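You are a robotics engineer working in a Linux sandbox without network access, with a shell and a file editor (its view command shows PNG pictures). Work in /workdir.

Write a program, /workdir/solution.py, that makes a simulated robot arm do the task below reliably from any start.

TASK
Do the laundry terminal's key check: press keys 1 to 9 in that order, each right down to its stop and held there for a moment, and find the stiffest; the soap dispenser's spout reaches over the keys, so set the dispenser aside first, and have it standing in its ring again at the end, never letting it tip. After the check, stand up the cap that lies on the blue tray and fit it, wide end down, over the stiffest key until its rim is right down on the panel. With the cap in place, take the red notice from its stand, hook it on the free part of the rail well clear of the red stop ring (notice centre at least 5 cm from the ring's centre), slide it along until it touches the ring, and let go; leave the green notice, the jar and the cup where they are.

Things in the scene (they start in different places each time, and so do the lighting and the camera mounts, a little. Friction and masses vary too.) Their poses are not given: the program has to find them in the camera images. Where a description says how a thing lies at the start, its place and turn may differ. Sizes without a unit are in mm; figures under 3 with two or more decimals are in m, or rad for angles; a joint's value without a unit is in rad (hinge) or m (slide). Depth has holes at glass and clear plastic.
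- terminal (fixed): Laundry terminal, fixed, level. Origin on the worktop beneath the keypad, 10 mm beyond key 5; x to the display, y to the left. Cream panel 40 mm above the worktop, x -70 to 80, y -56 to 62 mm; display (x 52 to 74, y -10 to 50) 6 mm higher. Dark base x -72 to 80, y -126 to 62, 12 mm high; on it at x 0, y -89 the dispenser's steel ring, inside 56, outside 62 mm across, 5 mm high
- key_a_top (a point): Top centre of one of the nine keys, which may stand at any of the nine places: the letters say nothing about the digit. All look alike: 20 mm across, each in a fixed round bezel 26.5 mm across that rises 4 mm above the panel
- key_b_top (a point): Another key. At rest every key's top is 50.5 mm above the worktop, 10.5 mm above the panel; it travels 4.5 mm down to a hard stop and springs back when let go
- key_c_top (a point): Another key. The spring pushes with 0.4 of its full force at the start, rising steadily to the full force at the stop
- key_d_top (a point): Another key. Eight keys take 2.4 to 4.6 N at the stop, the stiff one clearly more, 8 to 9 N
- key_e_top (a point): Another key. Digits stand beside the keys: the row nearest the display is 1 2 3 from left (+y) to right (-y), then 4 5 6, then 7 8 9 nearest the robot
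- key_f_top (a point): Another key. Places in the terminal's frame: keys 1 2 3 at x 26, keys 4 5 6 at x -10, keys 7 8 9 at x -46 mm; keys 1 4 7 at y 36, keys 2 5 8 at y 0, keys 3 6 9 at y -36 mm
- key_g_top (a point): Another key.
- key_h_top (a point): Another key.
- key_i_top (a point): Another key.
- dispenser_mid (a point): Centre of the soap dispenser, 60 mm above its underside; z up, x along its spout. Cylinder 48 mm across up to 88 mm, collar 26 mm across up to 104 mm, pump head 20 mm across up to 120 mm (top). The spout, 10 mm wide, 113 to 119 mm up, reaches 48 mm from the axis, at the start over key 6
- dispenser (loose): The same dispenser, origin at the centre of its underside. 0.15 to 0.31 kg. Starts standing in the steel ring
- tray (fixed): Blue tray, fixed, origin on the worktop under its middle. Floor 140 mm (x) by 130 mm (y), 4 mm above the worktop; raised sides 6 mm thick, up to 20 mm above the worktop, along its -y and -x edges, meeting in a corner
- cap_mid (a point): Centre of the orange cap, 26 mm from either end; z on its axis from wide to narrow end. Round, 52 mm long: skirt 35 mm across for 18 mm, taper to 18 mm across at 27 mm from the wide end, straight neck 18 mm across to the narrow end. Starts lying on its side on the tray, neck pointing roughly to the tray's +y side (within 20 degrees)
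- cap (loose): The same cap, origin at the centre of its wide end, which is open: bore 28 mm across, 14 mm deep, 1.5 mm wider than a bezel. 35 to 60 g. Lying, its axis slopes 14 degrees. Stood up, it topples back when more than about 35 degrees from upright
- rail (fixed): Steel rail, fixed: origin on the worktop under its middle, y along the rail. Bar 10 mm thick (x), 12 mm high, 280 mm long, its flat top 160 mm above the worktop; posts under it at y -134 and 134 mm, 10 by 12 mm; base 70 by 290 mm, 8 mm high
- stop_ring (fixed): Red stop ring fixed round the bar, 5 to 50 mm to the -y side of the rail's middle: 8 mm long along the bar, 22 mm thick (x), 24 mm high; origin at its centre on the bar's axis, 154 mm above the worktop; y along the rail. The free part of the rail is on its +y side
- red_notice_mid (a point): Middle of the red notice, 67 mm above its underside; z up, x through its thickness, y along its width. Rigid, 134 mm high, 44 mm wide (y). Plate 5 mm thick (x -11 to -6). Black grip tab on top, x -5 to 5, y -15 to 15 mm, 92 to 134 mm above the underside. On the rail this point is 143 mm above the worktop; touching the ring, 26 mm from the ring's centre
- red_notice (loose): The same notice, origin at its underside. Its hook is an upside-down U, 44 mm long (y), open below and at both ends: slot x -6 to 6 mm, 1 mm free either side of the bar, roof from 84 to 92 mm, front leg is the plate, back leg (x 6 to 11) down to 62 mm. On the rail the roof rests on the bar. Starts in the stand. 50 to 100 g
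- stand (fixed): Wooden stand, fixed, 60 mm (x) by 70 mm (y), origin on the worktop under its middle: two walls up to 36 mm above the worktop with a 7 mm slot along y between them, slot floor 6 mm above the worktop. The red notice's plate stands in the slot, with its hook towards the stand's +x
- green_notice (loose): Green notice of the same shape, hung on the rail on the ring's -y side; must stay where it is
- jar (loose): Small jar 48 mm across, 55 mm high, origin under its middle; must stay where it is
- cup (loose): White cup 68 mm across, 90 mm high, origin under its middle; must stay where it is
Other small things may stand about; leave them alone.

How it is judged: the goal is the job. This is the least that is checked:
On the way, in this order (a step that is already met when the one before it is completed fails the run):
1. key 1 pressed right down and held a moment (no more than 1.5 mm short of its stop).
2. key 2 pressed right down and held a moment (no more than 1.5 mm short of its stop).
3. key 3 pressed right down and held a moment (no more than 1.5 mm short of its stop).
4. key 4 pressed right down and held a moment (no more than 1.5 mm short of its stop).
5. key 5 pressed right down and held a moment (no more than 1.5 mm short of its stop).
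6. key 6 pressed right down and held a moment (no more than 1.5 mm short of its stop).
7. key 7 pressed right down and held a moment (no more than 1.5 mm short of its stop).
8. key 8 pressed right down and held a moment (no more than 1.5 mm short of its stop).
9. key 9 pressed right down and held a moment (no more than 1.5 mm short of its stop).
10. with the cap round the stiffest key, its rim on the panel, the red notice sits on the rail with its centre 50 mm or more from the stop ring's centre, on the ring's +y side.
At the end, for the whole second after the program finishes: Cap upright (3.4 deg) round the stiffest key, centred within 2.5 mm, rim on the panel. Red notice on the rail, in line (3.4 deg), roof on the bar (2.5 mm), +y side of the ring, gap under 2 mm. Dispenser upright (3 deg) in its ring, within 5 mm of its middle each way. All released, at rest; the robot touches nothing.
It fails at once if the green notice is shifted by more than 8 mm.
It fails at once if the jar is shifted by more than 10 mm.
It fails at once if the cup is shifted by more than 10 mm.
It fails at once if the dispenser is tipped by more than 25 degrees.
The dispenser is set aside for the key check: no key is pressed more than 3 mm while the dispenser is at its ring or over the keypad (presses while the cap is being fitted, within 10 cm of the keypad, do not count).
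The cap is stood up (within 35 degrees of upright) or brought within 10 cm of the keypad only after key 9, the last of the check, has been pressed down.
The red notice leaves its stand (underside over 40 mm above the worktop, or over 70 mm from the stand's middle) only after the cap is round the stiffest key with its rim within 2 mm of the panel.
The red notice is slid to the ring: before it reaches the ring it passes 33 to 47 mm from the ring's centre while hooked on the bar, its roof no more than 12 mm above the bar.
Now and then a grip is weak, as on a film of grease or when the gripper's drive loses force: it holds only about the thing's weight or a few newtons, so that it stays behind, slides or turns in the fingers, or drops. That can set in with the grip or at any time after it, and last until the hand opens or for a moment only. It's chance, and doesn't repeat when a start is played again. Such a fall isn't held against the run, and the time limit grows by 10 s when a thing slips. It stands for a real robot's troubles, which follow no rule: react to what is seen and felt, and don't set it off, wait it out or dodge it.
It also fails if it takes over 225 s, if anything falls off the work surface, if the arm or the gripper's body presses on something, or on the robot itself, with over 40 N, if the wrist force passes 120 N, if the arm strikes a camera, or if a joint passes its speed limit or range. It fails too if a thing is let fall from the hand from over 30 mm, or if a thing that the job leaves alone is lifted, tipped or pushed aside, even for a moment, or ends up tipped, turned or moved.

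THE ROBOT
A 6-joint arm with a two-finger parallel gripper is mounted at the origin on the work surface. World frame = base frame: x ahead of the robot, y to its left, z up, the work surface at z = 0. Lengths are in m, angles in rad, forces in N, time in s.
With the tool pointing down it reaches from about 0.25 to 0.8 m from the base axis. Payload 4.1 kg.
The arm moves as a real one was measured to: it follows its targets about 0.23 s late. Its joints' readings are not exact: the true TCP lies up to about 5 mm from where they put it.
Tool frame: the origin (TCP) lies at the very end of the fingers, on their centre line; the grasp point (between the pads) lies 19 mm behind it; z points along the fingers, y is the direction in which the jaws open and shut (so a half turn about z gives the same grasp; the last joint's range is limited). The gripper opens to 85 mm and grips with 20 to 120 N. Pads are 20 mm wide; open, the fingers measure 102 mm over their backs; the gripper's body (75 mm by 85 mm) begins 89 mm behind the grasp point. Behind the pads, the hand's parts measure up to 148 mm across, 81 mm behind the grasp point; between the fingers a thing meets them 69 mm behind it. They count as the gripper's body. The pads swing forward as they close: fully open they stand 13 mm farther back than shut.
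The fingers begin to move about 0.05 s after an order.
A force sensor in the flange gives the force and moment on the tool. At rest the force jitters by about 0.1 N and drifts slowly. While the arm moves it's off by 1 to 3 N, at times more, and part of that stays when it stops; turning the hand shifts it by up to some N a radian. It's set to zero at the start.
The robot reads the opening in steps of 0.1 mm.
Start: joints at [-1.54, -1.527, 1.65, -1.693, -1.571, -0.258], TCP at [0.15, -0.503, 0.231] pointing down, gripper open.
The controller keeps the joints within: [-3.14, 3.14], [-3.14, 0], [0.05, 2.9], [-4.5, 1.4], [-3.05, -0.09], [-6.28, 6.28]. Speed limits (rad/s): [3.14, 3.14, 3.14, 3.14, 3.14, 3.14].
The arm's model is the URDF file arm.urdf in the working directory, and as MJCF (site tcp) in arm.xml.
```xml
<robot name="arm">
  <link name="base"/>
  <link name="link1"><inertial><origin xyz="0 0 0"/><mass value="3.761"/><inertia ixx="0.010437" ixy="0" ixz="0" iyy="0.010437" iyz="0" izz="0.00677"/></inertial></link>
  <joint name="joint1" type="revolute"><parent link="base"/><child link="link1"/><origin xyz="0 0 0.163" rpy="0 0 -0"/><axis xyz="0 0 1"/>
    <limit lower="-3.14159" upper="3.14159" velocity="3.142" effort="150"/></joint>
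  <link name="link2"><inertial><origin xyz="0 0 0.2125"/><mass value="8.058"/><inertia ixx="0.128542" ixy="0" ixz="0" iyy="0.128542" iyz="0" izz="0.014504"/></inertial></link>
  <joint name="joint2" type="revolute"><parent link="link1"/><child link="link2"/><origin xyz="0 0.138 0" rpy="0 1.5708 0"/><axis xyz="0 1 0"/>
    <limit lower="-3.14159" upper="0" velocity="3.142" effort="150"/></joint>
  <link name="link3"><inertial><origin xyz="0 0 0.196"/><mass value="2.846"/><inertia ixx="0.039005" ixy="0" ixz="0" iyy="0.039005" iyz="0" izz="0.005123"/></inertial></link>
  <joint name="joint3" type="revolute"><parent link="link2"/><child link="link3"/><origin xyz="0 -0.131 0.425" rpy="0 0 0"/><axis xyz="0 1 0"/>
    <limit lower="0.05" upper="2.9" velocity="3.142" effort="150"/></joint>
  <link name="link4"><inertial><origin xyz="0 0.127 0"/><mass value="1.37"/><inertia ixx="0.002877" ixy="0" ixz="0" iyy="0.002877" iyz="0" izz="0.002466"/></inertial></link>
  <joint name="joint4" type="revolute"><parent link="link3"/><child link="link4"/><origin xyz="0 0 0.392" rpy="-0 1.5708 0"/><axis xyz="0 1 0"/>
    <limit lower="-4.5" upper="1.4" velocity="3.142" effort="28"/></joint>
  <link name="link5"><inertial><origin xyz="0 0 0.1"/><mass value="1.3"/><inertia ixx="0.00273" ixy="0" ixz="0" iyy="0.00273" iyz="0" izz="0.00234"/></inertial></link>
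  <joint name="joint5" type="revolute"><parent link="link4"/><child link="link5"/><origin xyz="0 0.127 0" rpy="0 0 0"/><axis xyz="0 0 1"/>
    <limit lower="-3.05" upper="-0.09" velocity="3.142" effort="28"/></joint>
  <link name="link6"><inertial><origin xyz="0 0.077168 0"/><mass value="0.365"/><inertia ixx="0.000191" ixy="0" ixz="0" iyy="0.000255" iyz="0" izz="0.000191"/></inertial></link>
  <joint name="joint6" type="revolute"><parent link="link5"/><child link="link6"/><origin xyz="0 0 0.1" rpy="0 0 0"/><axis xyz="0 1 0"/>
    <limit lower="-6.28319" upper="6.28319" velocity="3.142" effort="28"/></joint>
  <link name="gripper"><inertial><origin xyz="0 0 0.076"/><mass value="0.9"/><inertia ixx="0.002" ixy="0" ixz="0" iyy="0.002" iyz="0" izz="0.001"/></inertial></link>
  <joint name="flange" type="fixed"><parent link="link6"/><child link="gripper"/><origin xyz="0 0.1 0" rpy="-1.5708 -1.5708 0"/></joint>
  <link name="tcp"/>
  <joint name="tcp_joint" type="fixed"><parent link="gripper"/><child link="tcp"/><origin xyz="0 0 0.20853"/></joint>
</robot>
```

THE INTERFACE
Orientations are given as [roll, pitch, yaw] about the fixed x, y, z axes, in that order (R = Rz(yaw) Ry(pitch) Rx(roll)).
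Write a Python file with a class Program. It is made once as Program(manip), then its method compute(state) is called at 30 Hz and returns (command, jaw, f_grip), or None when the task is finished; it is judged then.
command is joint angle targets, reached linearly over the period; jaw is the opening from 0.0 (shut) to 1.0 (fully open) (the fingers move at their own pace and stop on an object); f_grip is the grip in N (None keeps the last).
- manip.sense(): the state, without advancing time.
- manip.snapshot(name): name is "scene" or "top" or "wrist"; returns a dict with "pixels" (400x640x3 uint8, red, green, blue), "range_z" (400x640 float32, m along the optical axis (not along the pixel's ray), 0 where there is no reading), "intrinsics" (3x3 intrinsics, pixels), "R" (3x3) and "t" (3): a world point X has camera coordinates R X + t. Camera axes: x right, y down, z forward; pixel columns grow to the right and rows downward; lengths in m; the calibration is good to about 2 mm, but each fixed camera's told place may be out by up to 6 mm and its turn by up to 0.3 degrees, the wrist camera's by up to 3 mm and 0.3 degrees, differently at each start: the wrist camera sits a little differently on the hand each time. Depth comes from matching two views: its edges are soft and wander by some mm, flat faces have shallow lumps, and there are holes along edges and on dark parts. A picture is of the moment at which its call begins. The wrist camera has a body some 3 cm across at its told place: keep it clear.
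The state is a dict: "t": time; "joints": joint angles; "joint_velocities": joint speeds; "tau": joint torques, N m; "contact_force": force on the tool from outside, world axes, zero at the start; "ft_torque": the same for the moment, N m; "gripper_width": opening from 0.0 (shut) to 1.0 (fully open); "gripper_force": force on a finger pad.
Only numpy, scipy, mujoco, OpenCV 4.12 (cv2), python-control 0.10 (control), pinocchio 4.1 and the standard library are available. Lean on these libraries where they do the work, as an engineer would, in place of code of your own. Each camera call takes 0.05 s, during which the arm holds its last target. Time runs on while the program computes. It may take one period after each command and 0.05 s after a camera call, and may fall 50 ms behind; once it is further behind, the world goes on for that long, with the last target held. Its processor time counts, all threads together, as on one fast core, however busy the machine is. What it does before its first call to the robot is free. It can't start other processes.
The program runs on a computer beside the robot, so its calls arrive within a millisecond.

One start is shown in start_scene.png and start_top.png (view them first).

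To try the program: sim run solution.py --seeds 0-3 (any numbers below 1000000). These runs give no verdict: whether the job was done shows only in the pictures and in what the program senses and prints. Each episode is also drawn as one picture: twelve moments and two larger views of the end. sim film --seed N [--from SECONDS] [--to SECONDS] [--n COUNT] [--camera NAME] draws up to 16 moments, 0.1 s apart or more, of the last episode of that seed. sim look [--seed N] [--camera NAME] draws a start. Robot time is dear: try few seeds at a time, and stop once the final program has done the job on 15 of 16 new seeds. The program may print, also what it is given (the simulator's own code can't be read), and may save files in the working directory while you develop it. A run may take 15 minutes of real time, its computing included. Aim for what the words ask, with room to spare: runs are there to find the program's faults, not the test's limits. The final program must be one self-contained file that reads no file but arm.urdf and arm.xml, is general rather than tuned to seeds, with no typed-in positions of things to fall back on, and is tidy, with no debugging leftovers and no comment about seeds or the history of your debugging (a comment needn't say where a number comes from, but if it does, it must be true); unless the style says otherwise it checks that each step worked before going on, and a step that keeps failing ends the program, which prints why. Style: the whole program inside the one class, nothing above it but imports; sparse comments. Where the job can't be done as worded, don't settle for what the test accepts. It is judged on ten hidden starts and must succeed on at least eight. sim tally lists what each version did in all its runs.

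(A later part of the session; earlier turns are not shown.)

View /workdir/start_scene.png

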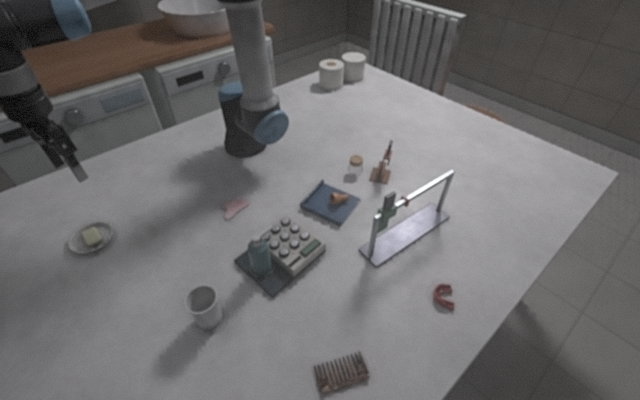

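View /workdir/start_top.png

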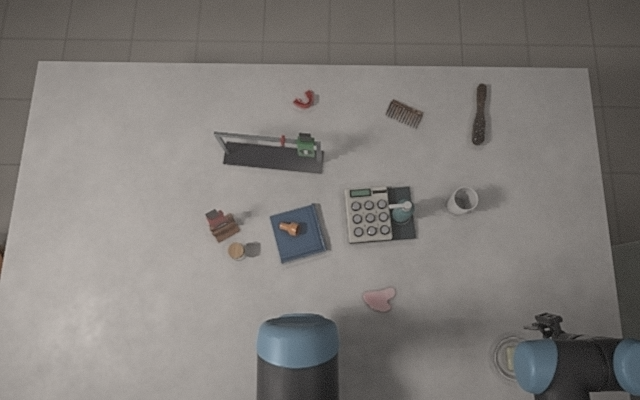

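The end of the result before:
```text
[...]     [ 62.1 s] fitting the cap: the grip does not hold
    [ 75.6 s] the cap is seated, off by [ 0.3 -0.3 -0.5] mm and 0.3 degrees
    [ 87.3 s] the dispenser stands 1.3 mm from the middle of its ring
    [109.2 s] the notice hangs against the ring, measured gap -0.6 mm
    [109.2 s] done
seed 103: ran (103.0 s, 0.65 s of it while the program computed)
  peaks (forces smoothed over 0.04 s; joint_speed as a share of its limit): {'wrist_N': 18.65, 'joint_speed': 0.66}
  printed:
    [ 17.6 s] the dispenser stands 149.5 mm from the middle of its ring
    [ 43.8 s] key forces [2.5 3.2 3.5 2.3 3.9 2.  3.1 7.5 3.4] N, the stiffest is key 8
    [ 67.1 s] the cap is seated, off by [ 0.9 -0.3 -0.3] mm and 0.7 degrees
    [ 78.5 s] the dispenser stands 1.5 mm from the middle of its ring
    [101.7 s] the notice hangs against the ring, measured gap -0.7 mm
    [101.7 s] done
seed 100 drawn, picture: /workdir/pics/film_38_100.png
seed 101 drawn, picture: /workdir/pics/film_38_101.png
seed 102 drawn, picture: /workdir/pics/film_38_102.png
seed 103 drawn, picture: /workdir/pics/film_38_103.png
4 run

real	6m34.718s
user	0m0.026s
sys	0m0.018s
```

```bash
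cd /workdir; sim film --seed 100 --from 50 --to 104 --n 16 --camera scene; cat > ends.py <<'E'
import sys,glob,os,cv2,numpy as np
I=[]
for s in sys.argv[1:]:
    f=sorted(glob.glob(f'pics/film_*_{s}.png'),key=os.path.getmtime)[-1];I.append(cv2.resize(cv2.imread(f)[675:],None,fx=.8,fy=.8))
cv2.imwrite('pics/m.png',np.vstack([np.hstack(I[i:i+2]) for i in range(0,len(I),2)]))
E
python ends.py 100 101 102 103; cp $(ls -t pics/part_*_100.png|head -1) pics/p.png
```

View /workdir/pics/p.png

View /workdir/pics/m.png

```text
picture: /workdir/pics/part_2_100.png
```

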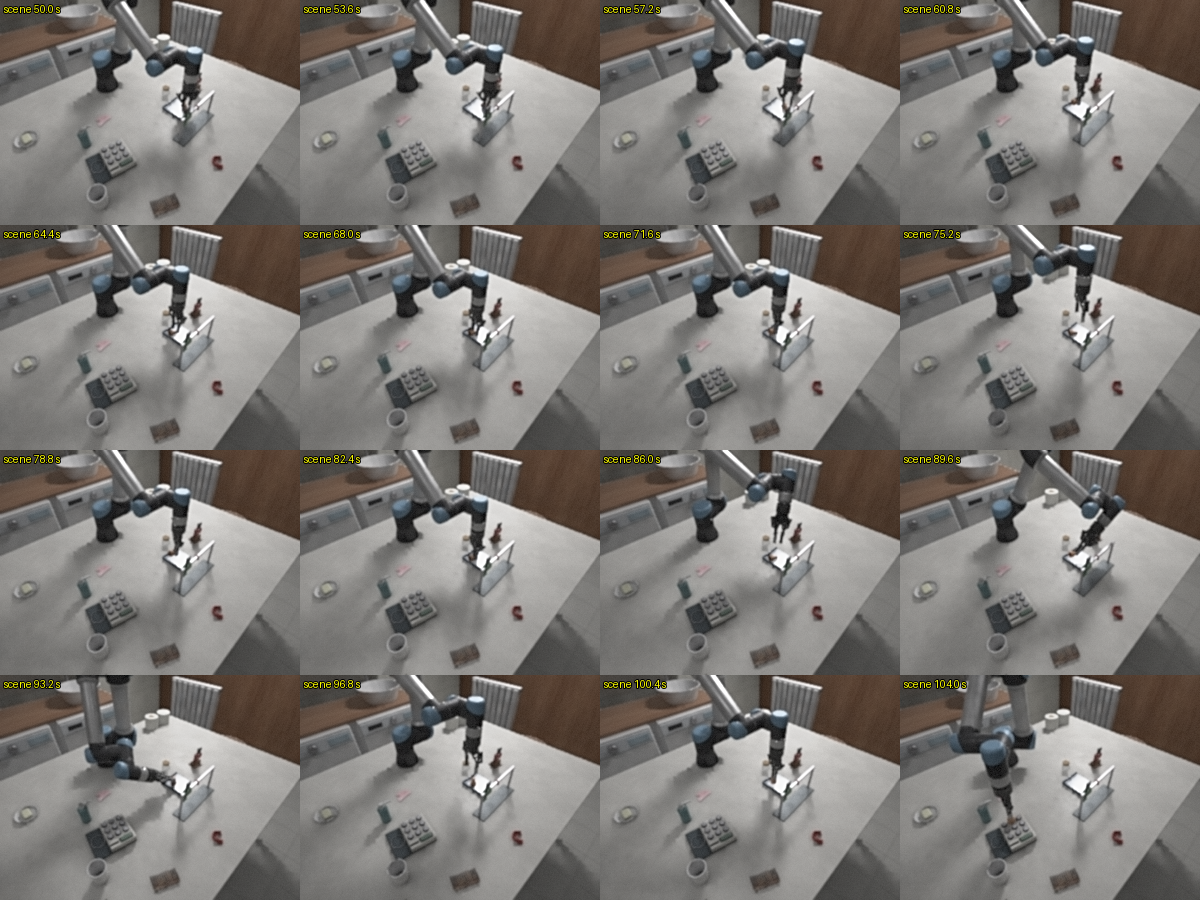

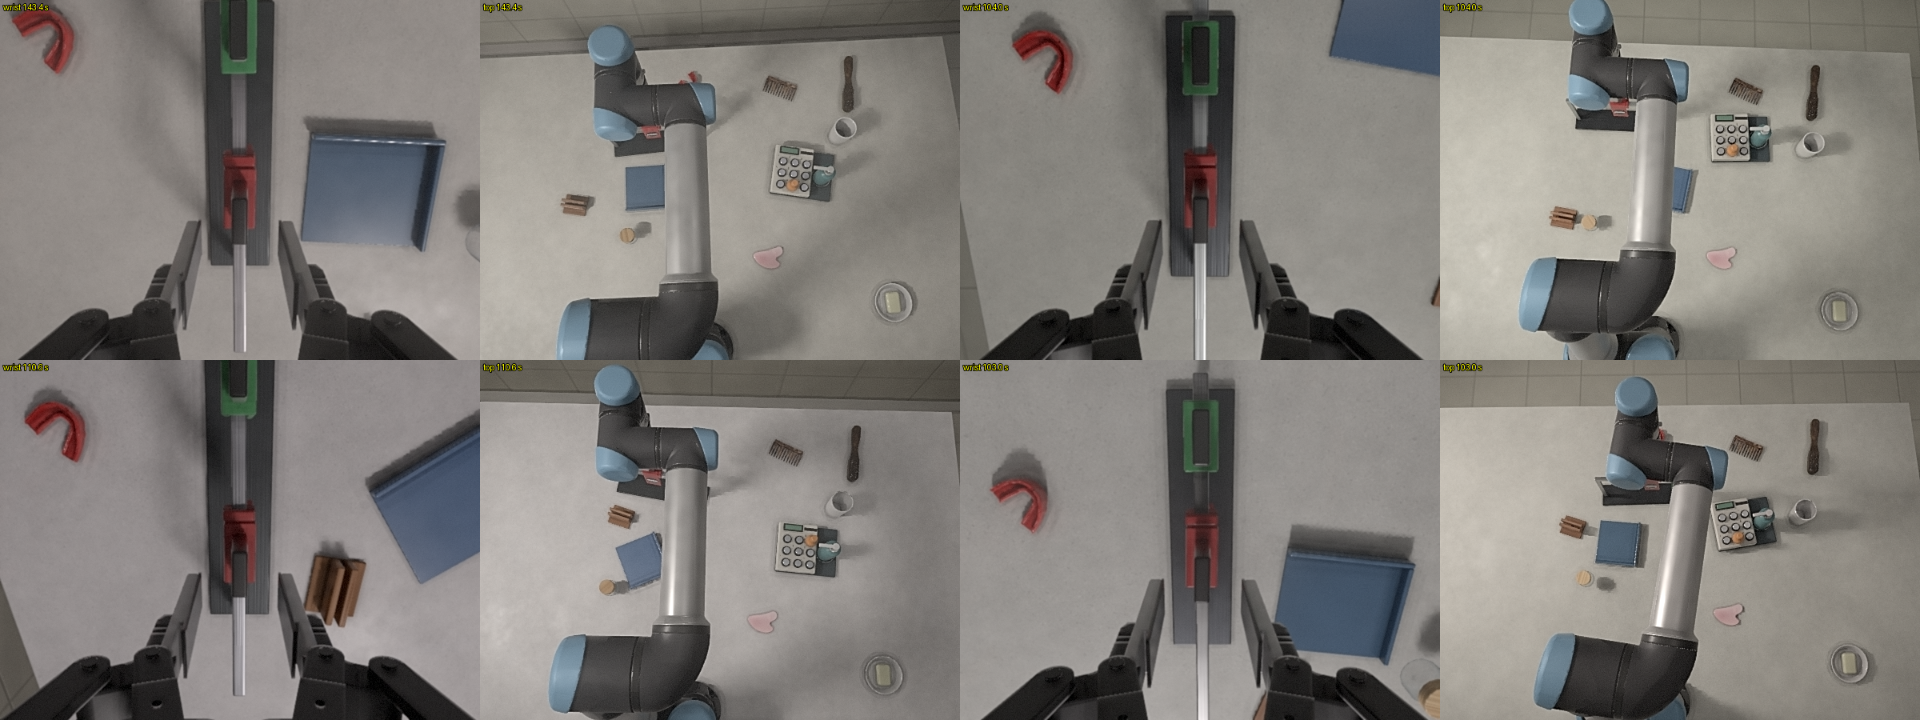

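```bash
cd /workdir; mkdir -p old; mv data/* old/; cat > inj3.py <<'E'

Dev=Program
class Program(Dev):
    def job(s):
        s.survey()
        v=yield from s.look(s.terminal[:3,3],.27,s.heading(s.terminal[:3,0])-1.4);a=s.terminal;s.terminal=s.panel_pose(v);s.say('term err '+ps(inv(a)@s.terminal))
        s.cap_place=s.tray
        s.capT=yield from s.find_cap()
        v=s.picture();b=v.cloud[s.blobs(s.coloured(v,'blue')&(v.depth>0),100)[0]];r=cv2.minAreaRect(np.float32(b[:,:2]));s.say('tray err %s size %s ring %s'%(r[0]-s.tray[:2],np.round(r[1],3),ps(s.ring)))
E
cat dev.py inj3.py > devi.py;  time sim run devi.py --seeds 100,200-214 > out.txt; grep -v 'peaks\|printed\|drawn' out.txt
```

```text
seed 100: ran (6.02 s)
    [  2.1 s] #2 term err [-1.7 10.2  0.5] r[ 0.   0.  -9.9]
    [  4.6 s] #3 recog [488.5 198.8  25.1] tilt 103.0 hd -29 score 0.70
    [  4.6 s] #4 tray err [0.014  0.0277] size [0.137 0.127] ring [627.5  82.3 154. ] r[0. 0. 0.]
    data/r_455665.pkl 5 snaps; wall 9 in snaps 2 compute 0.1
seed 200: ran (5.67 s, 0.05 s of it while the program computed)
    [  2.3 s] #2 term err [ 6.7  5.5 -0.5] r[  0.    0.  -12.1]
    [  4.2 s] #3 recog [469.1  83.   24.1] tilt 104.1 hd -95 score 0.80
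    [  4.2 s] #4 tray err [0.0136 0.0148] size [0.139 0.128] ring [671.9 151.5 154. ] r[ 0.  0. -6.]
    data/r_834547.pkl 5 snaps; wall 10 in snaps 4 compute 0.1
seed 201: ran (5.99 s, 0.24 s of it while the program computed)
    [  2.2 s] #2 term err [-2.  -0.8 -0.6] r[ 0.   0.  -9.3]
    [  4.4 s] #3 recog [429.7  48.6  21.9] tilt 104.8 hd 80 score 0.60
    [  4.4 s] #4 tray err [0.0013 0.0059] size [0.142 0.129] ring [632.   69.4 154. ] r[ 0.  0. -8.]
    data/r_252013.pkl 5 snaps; wall 11 in snaps 4 compute 0.2
seed 202: ran (5.9 s, 0.22 s of it while the program computed)
    [  2.2 s] #2 term err [-5.2  2.  -0.7] r[ 0.   0.  -4.9]
    [  4.3 s] #3 recog [571.9  39.3  24.2] tilt 105.0 hd 86 score 0.66
    [  4.3 s] #4 tray err [0.0084 0.0049] size [0.13  0.142] ring [711.5  21.8 154. ] r[0. 0. 4.]
    data/r_153991.pkl 5 snaps; wall 11 in snaps 5 compute 0.1
seed 203: ran (6.14 s, 0.26 s of it while the program computed)
    [  2.3 s] #2 term err [-0.3 -7.4 -2.7] r[  0.    0.  -12.1]
    [  4.5 s] #3 recog [530.9  60.6  20.4] tilt 103.4 hd -16 score 0.67
    [  4.5 s] #4 tray err [ 0.0098 -0.0073] size [0.13  0.143] ring [683.1  66.7 154. ] r[  0.   0. -12.]
    data/r_257154.pkl 5 snaps; wall 11 in snaps 4 compute 0.2
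seed 204: ran (6.08 s, 0.2 s of it while the program computed)
    [  2.4 s] #2 term err [-3.2  5.4 -0.6] r[ 0.  0. -6.]
    [  4.5 s] #3 recog [523.4   2.7  23.9] tilt 104.9 hd 44 score 0.62
    [  4.5 s] #4 tray err [0.0109 0.0114] size [0.129 0.143] ring [601.6 218.7 154. ] r[0. 0. 6.]
    data/r_422896.pkl 5 snaps; wall 11 in snaps 4 compute 0.1
seed 205: ran (5.89 s, 0.11 s of it while the program computed)
    [  2.5 s] #2 term err [ 0.3 -1.2  1.3] r[ 0.   0.  -6.4]
    [  4.4 s] #3 recog [556.7  40.2  26.8] tilt 105.2 hd -99 score 0.76
    [  4.4 s] #4 tray err [0.011 0.011] size [0.141 0.13 ] ring [690.    3.6 154. ] r[  0.   0. -12.]
    data/r_272301.pkl 5 snaps; wall 11 in snaps 4 compute 0.2
seed 206: ran (7.87 s, 0.45 s of it while the program computed)
    [  2.5 s] #2 term err [0.9 0.4 0. ] r[ 0.   0.  -8.2]
    [  4.8 s] #3 recog [431.6 105.4  21.1] tilt 104.1 hd 47 score 0.42
    [  6.3 s] #6 recog [432.4 105.6  20.4] tilt 105.1 hd 48 score 0.44
    [  6.3 s] #6 stopped: it is nowhere to be seen
    data/r_627796.pkl 7 snaps; wall 17 in snaps 7 compute 0.5
seed 207: ran (6.27 s, 0.26 s of it while the program computed)
    [  2.3 s] #2 term err [ 7.  -4.   0.3] r[  0.    0.  -10.2]
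    [  4.6 s] #3 recog [446.8 163.9  24.2] tilt 105.0 hd 59 score 0.60
    [  4.6 s] #4 tray err [0.0149 0.0092] size [0.131 0.142] ring [621.3 124.9 154. ] r[0. 0. 0.]
    data/r_317257.pkl 5 snaps; wall 15 in snaps 6 compute 0.1
seed 208: ran (6.17 s, 0.29 s of it while the program computed)
    [  2.2 s] #2 term err [0.9 2.2 1.9] r[  0.    0.  -12.6]
    [  4.5 s] #3 recog [474.   81.2  25.5] tilt 104.6 hd 5 score 0.67
    [  4.5 s] #4 tray err [0.0092 0.0124] size [0.141 0.13 ] ring [652.3 111.3 154. ] r[0. 0. 2.]
    data/r_867934.pkl 5 snaps; wall 17 in snaps 7 compute 0.1
seed 209: ran (5.87 s, 0.29 s of it while the program computed)
    [  2.3 s] #2 term err [-4.4  8.7  1. ] r[ 0.   0.  -7.7]
    [  4.2 s] #3 recog [492.5 -46.9  25.5] tilt 105.4 hd -6 score 0.65
    [  4.2 s] #4 tray err [0.0076 0.0009] size [0.131 0.143] ring [642.9 130.4 154. ] r[ 0.  0. -4.]
    data/r_352826.pkl 5 snaps; wall 14 in snaps 6 compute 0.1
seed 210: ran (6.38 s, 0.27 s of it while the program computed)
    [  2.3 s] #2 term err [-0.5  7.8  0.4] r[ 0.   0.  -5.9]
    [  4.7 s] #3 recog [413.9 127.9  22.8] tilt 105.3 hd 31 score 0.60
    [  4.7 s] #4 tray err [0.0055 0.0138] size [0.131 0.143] ring [701.2 116.  154. ] r[0. 0. 6.]
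    data/r_380785.pkl 5 snaps; wall 17 in snaps 6 compute 0.1
seed 211: ran (6.05 s)
    [  2.2 s] #2 term err [4.1 1.1 0.2] r[  0.    0.  -12.3]
    [  4.7 s] #3 recog [417.6 206.4  22.4] tilt 103.4 hd -140 score 0.73
    [  4.7 s] #4 tray err [0.0101 0.0157] size [0.142 0.13 ] ring [681.3 132.8 154. ] r[0. 0. 0.]
    data/r_332340.pkl 5 snaps; wall 19 in snaps 7 compute 0.1
seed 212: ran (5.68 s)
    [  2.2 s] #2 term err [2.6 7.9 0.9] r[ 0.   0.  -9.8]
    [  4.3 s] #3 recog [453.2  79.1  24.3] tilt 104.1 hd -72 score 0.79
    [  4.3 s] #4 tray err [-0.0155  0.0184] size [0.131 0.145] ring [652.  156.6 154. ] r[0. 0. 4.]
    data/r_244962.pkl 5 snaps; wall 18 in snaps 6 compute 0.1
seed 213: ran (5.96 s, 0.07 s of it while the program computed)
    [  2.5 s] #2 term err [ 2.9 -3.3  0.7] r[  0.    0.  -10.5]
    [  4.5 s] #3 recog [561.6   7.8  25.8] tilt 103.3 hd -167 score 0.68
    [  4.5 s] #4 tray err [0.0085 0.0066] size [0.142 0.129] ring [695.8 132.  154. ] r[0. 0. 8.]
    data/r_878091.pkl 5 snaps; wall 18 in snaps 7 compute 0.1
seed 214: ran (6.18 s, 0.27 s of it while the program computed)
    [  2.2 s] #2 term err [ 3.  -0.5 -0.1] r[  0.    0.  -10.9]
    [  4.5 s] #3 recog [544.9 161.8  23.6] tilt 103.7 hd -173 score 0.67
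    [  4.5 s] #4 tray err [0.0134 0.0178] size [0.144 0.13 ] ring [691.1  31.  154. ] r[  0.   0. -10.]
    data/r_602347.pkl 5 snaps; wall 19 in snaps 7 compute 0.1
16 run

real	1m40.557s
user	0m0.050s
sys	0m0.009s
```

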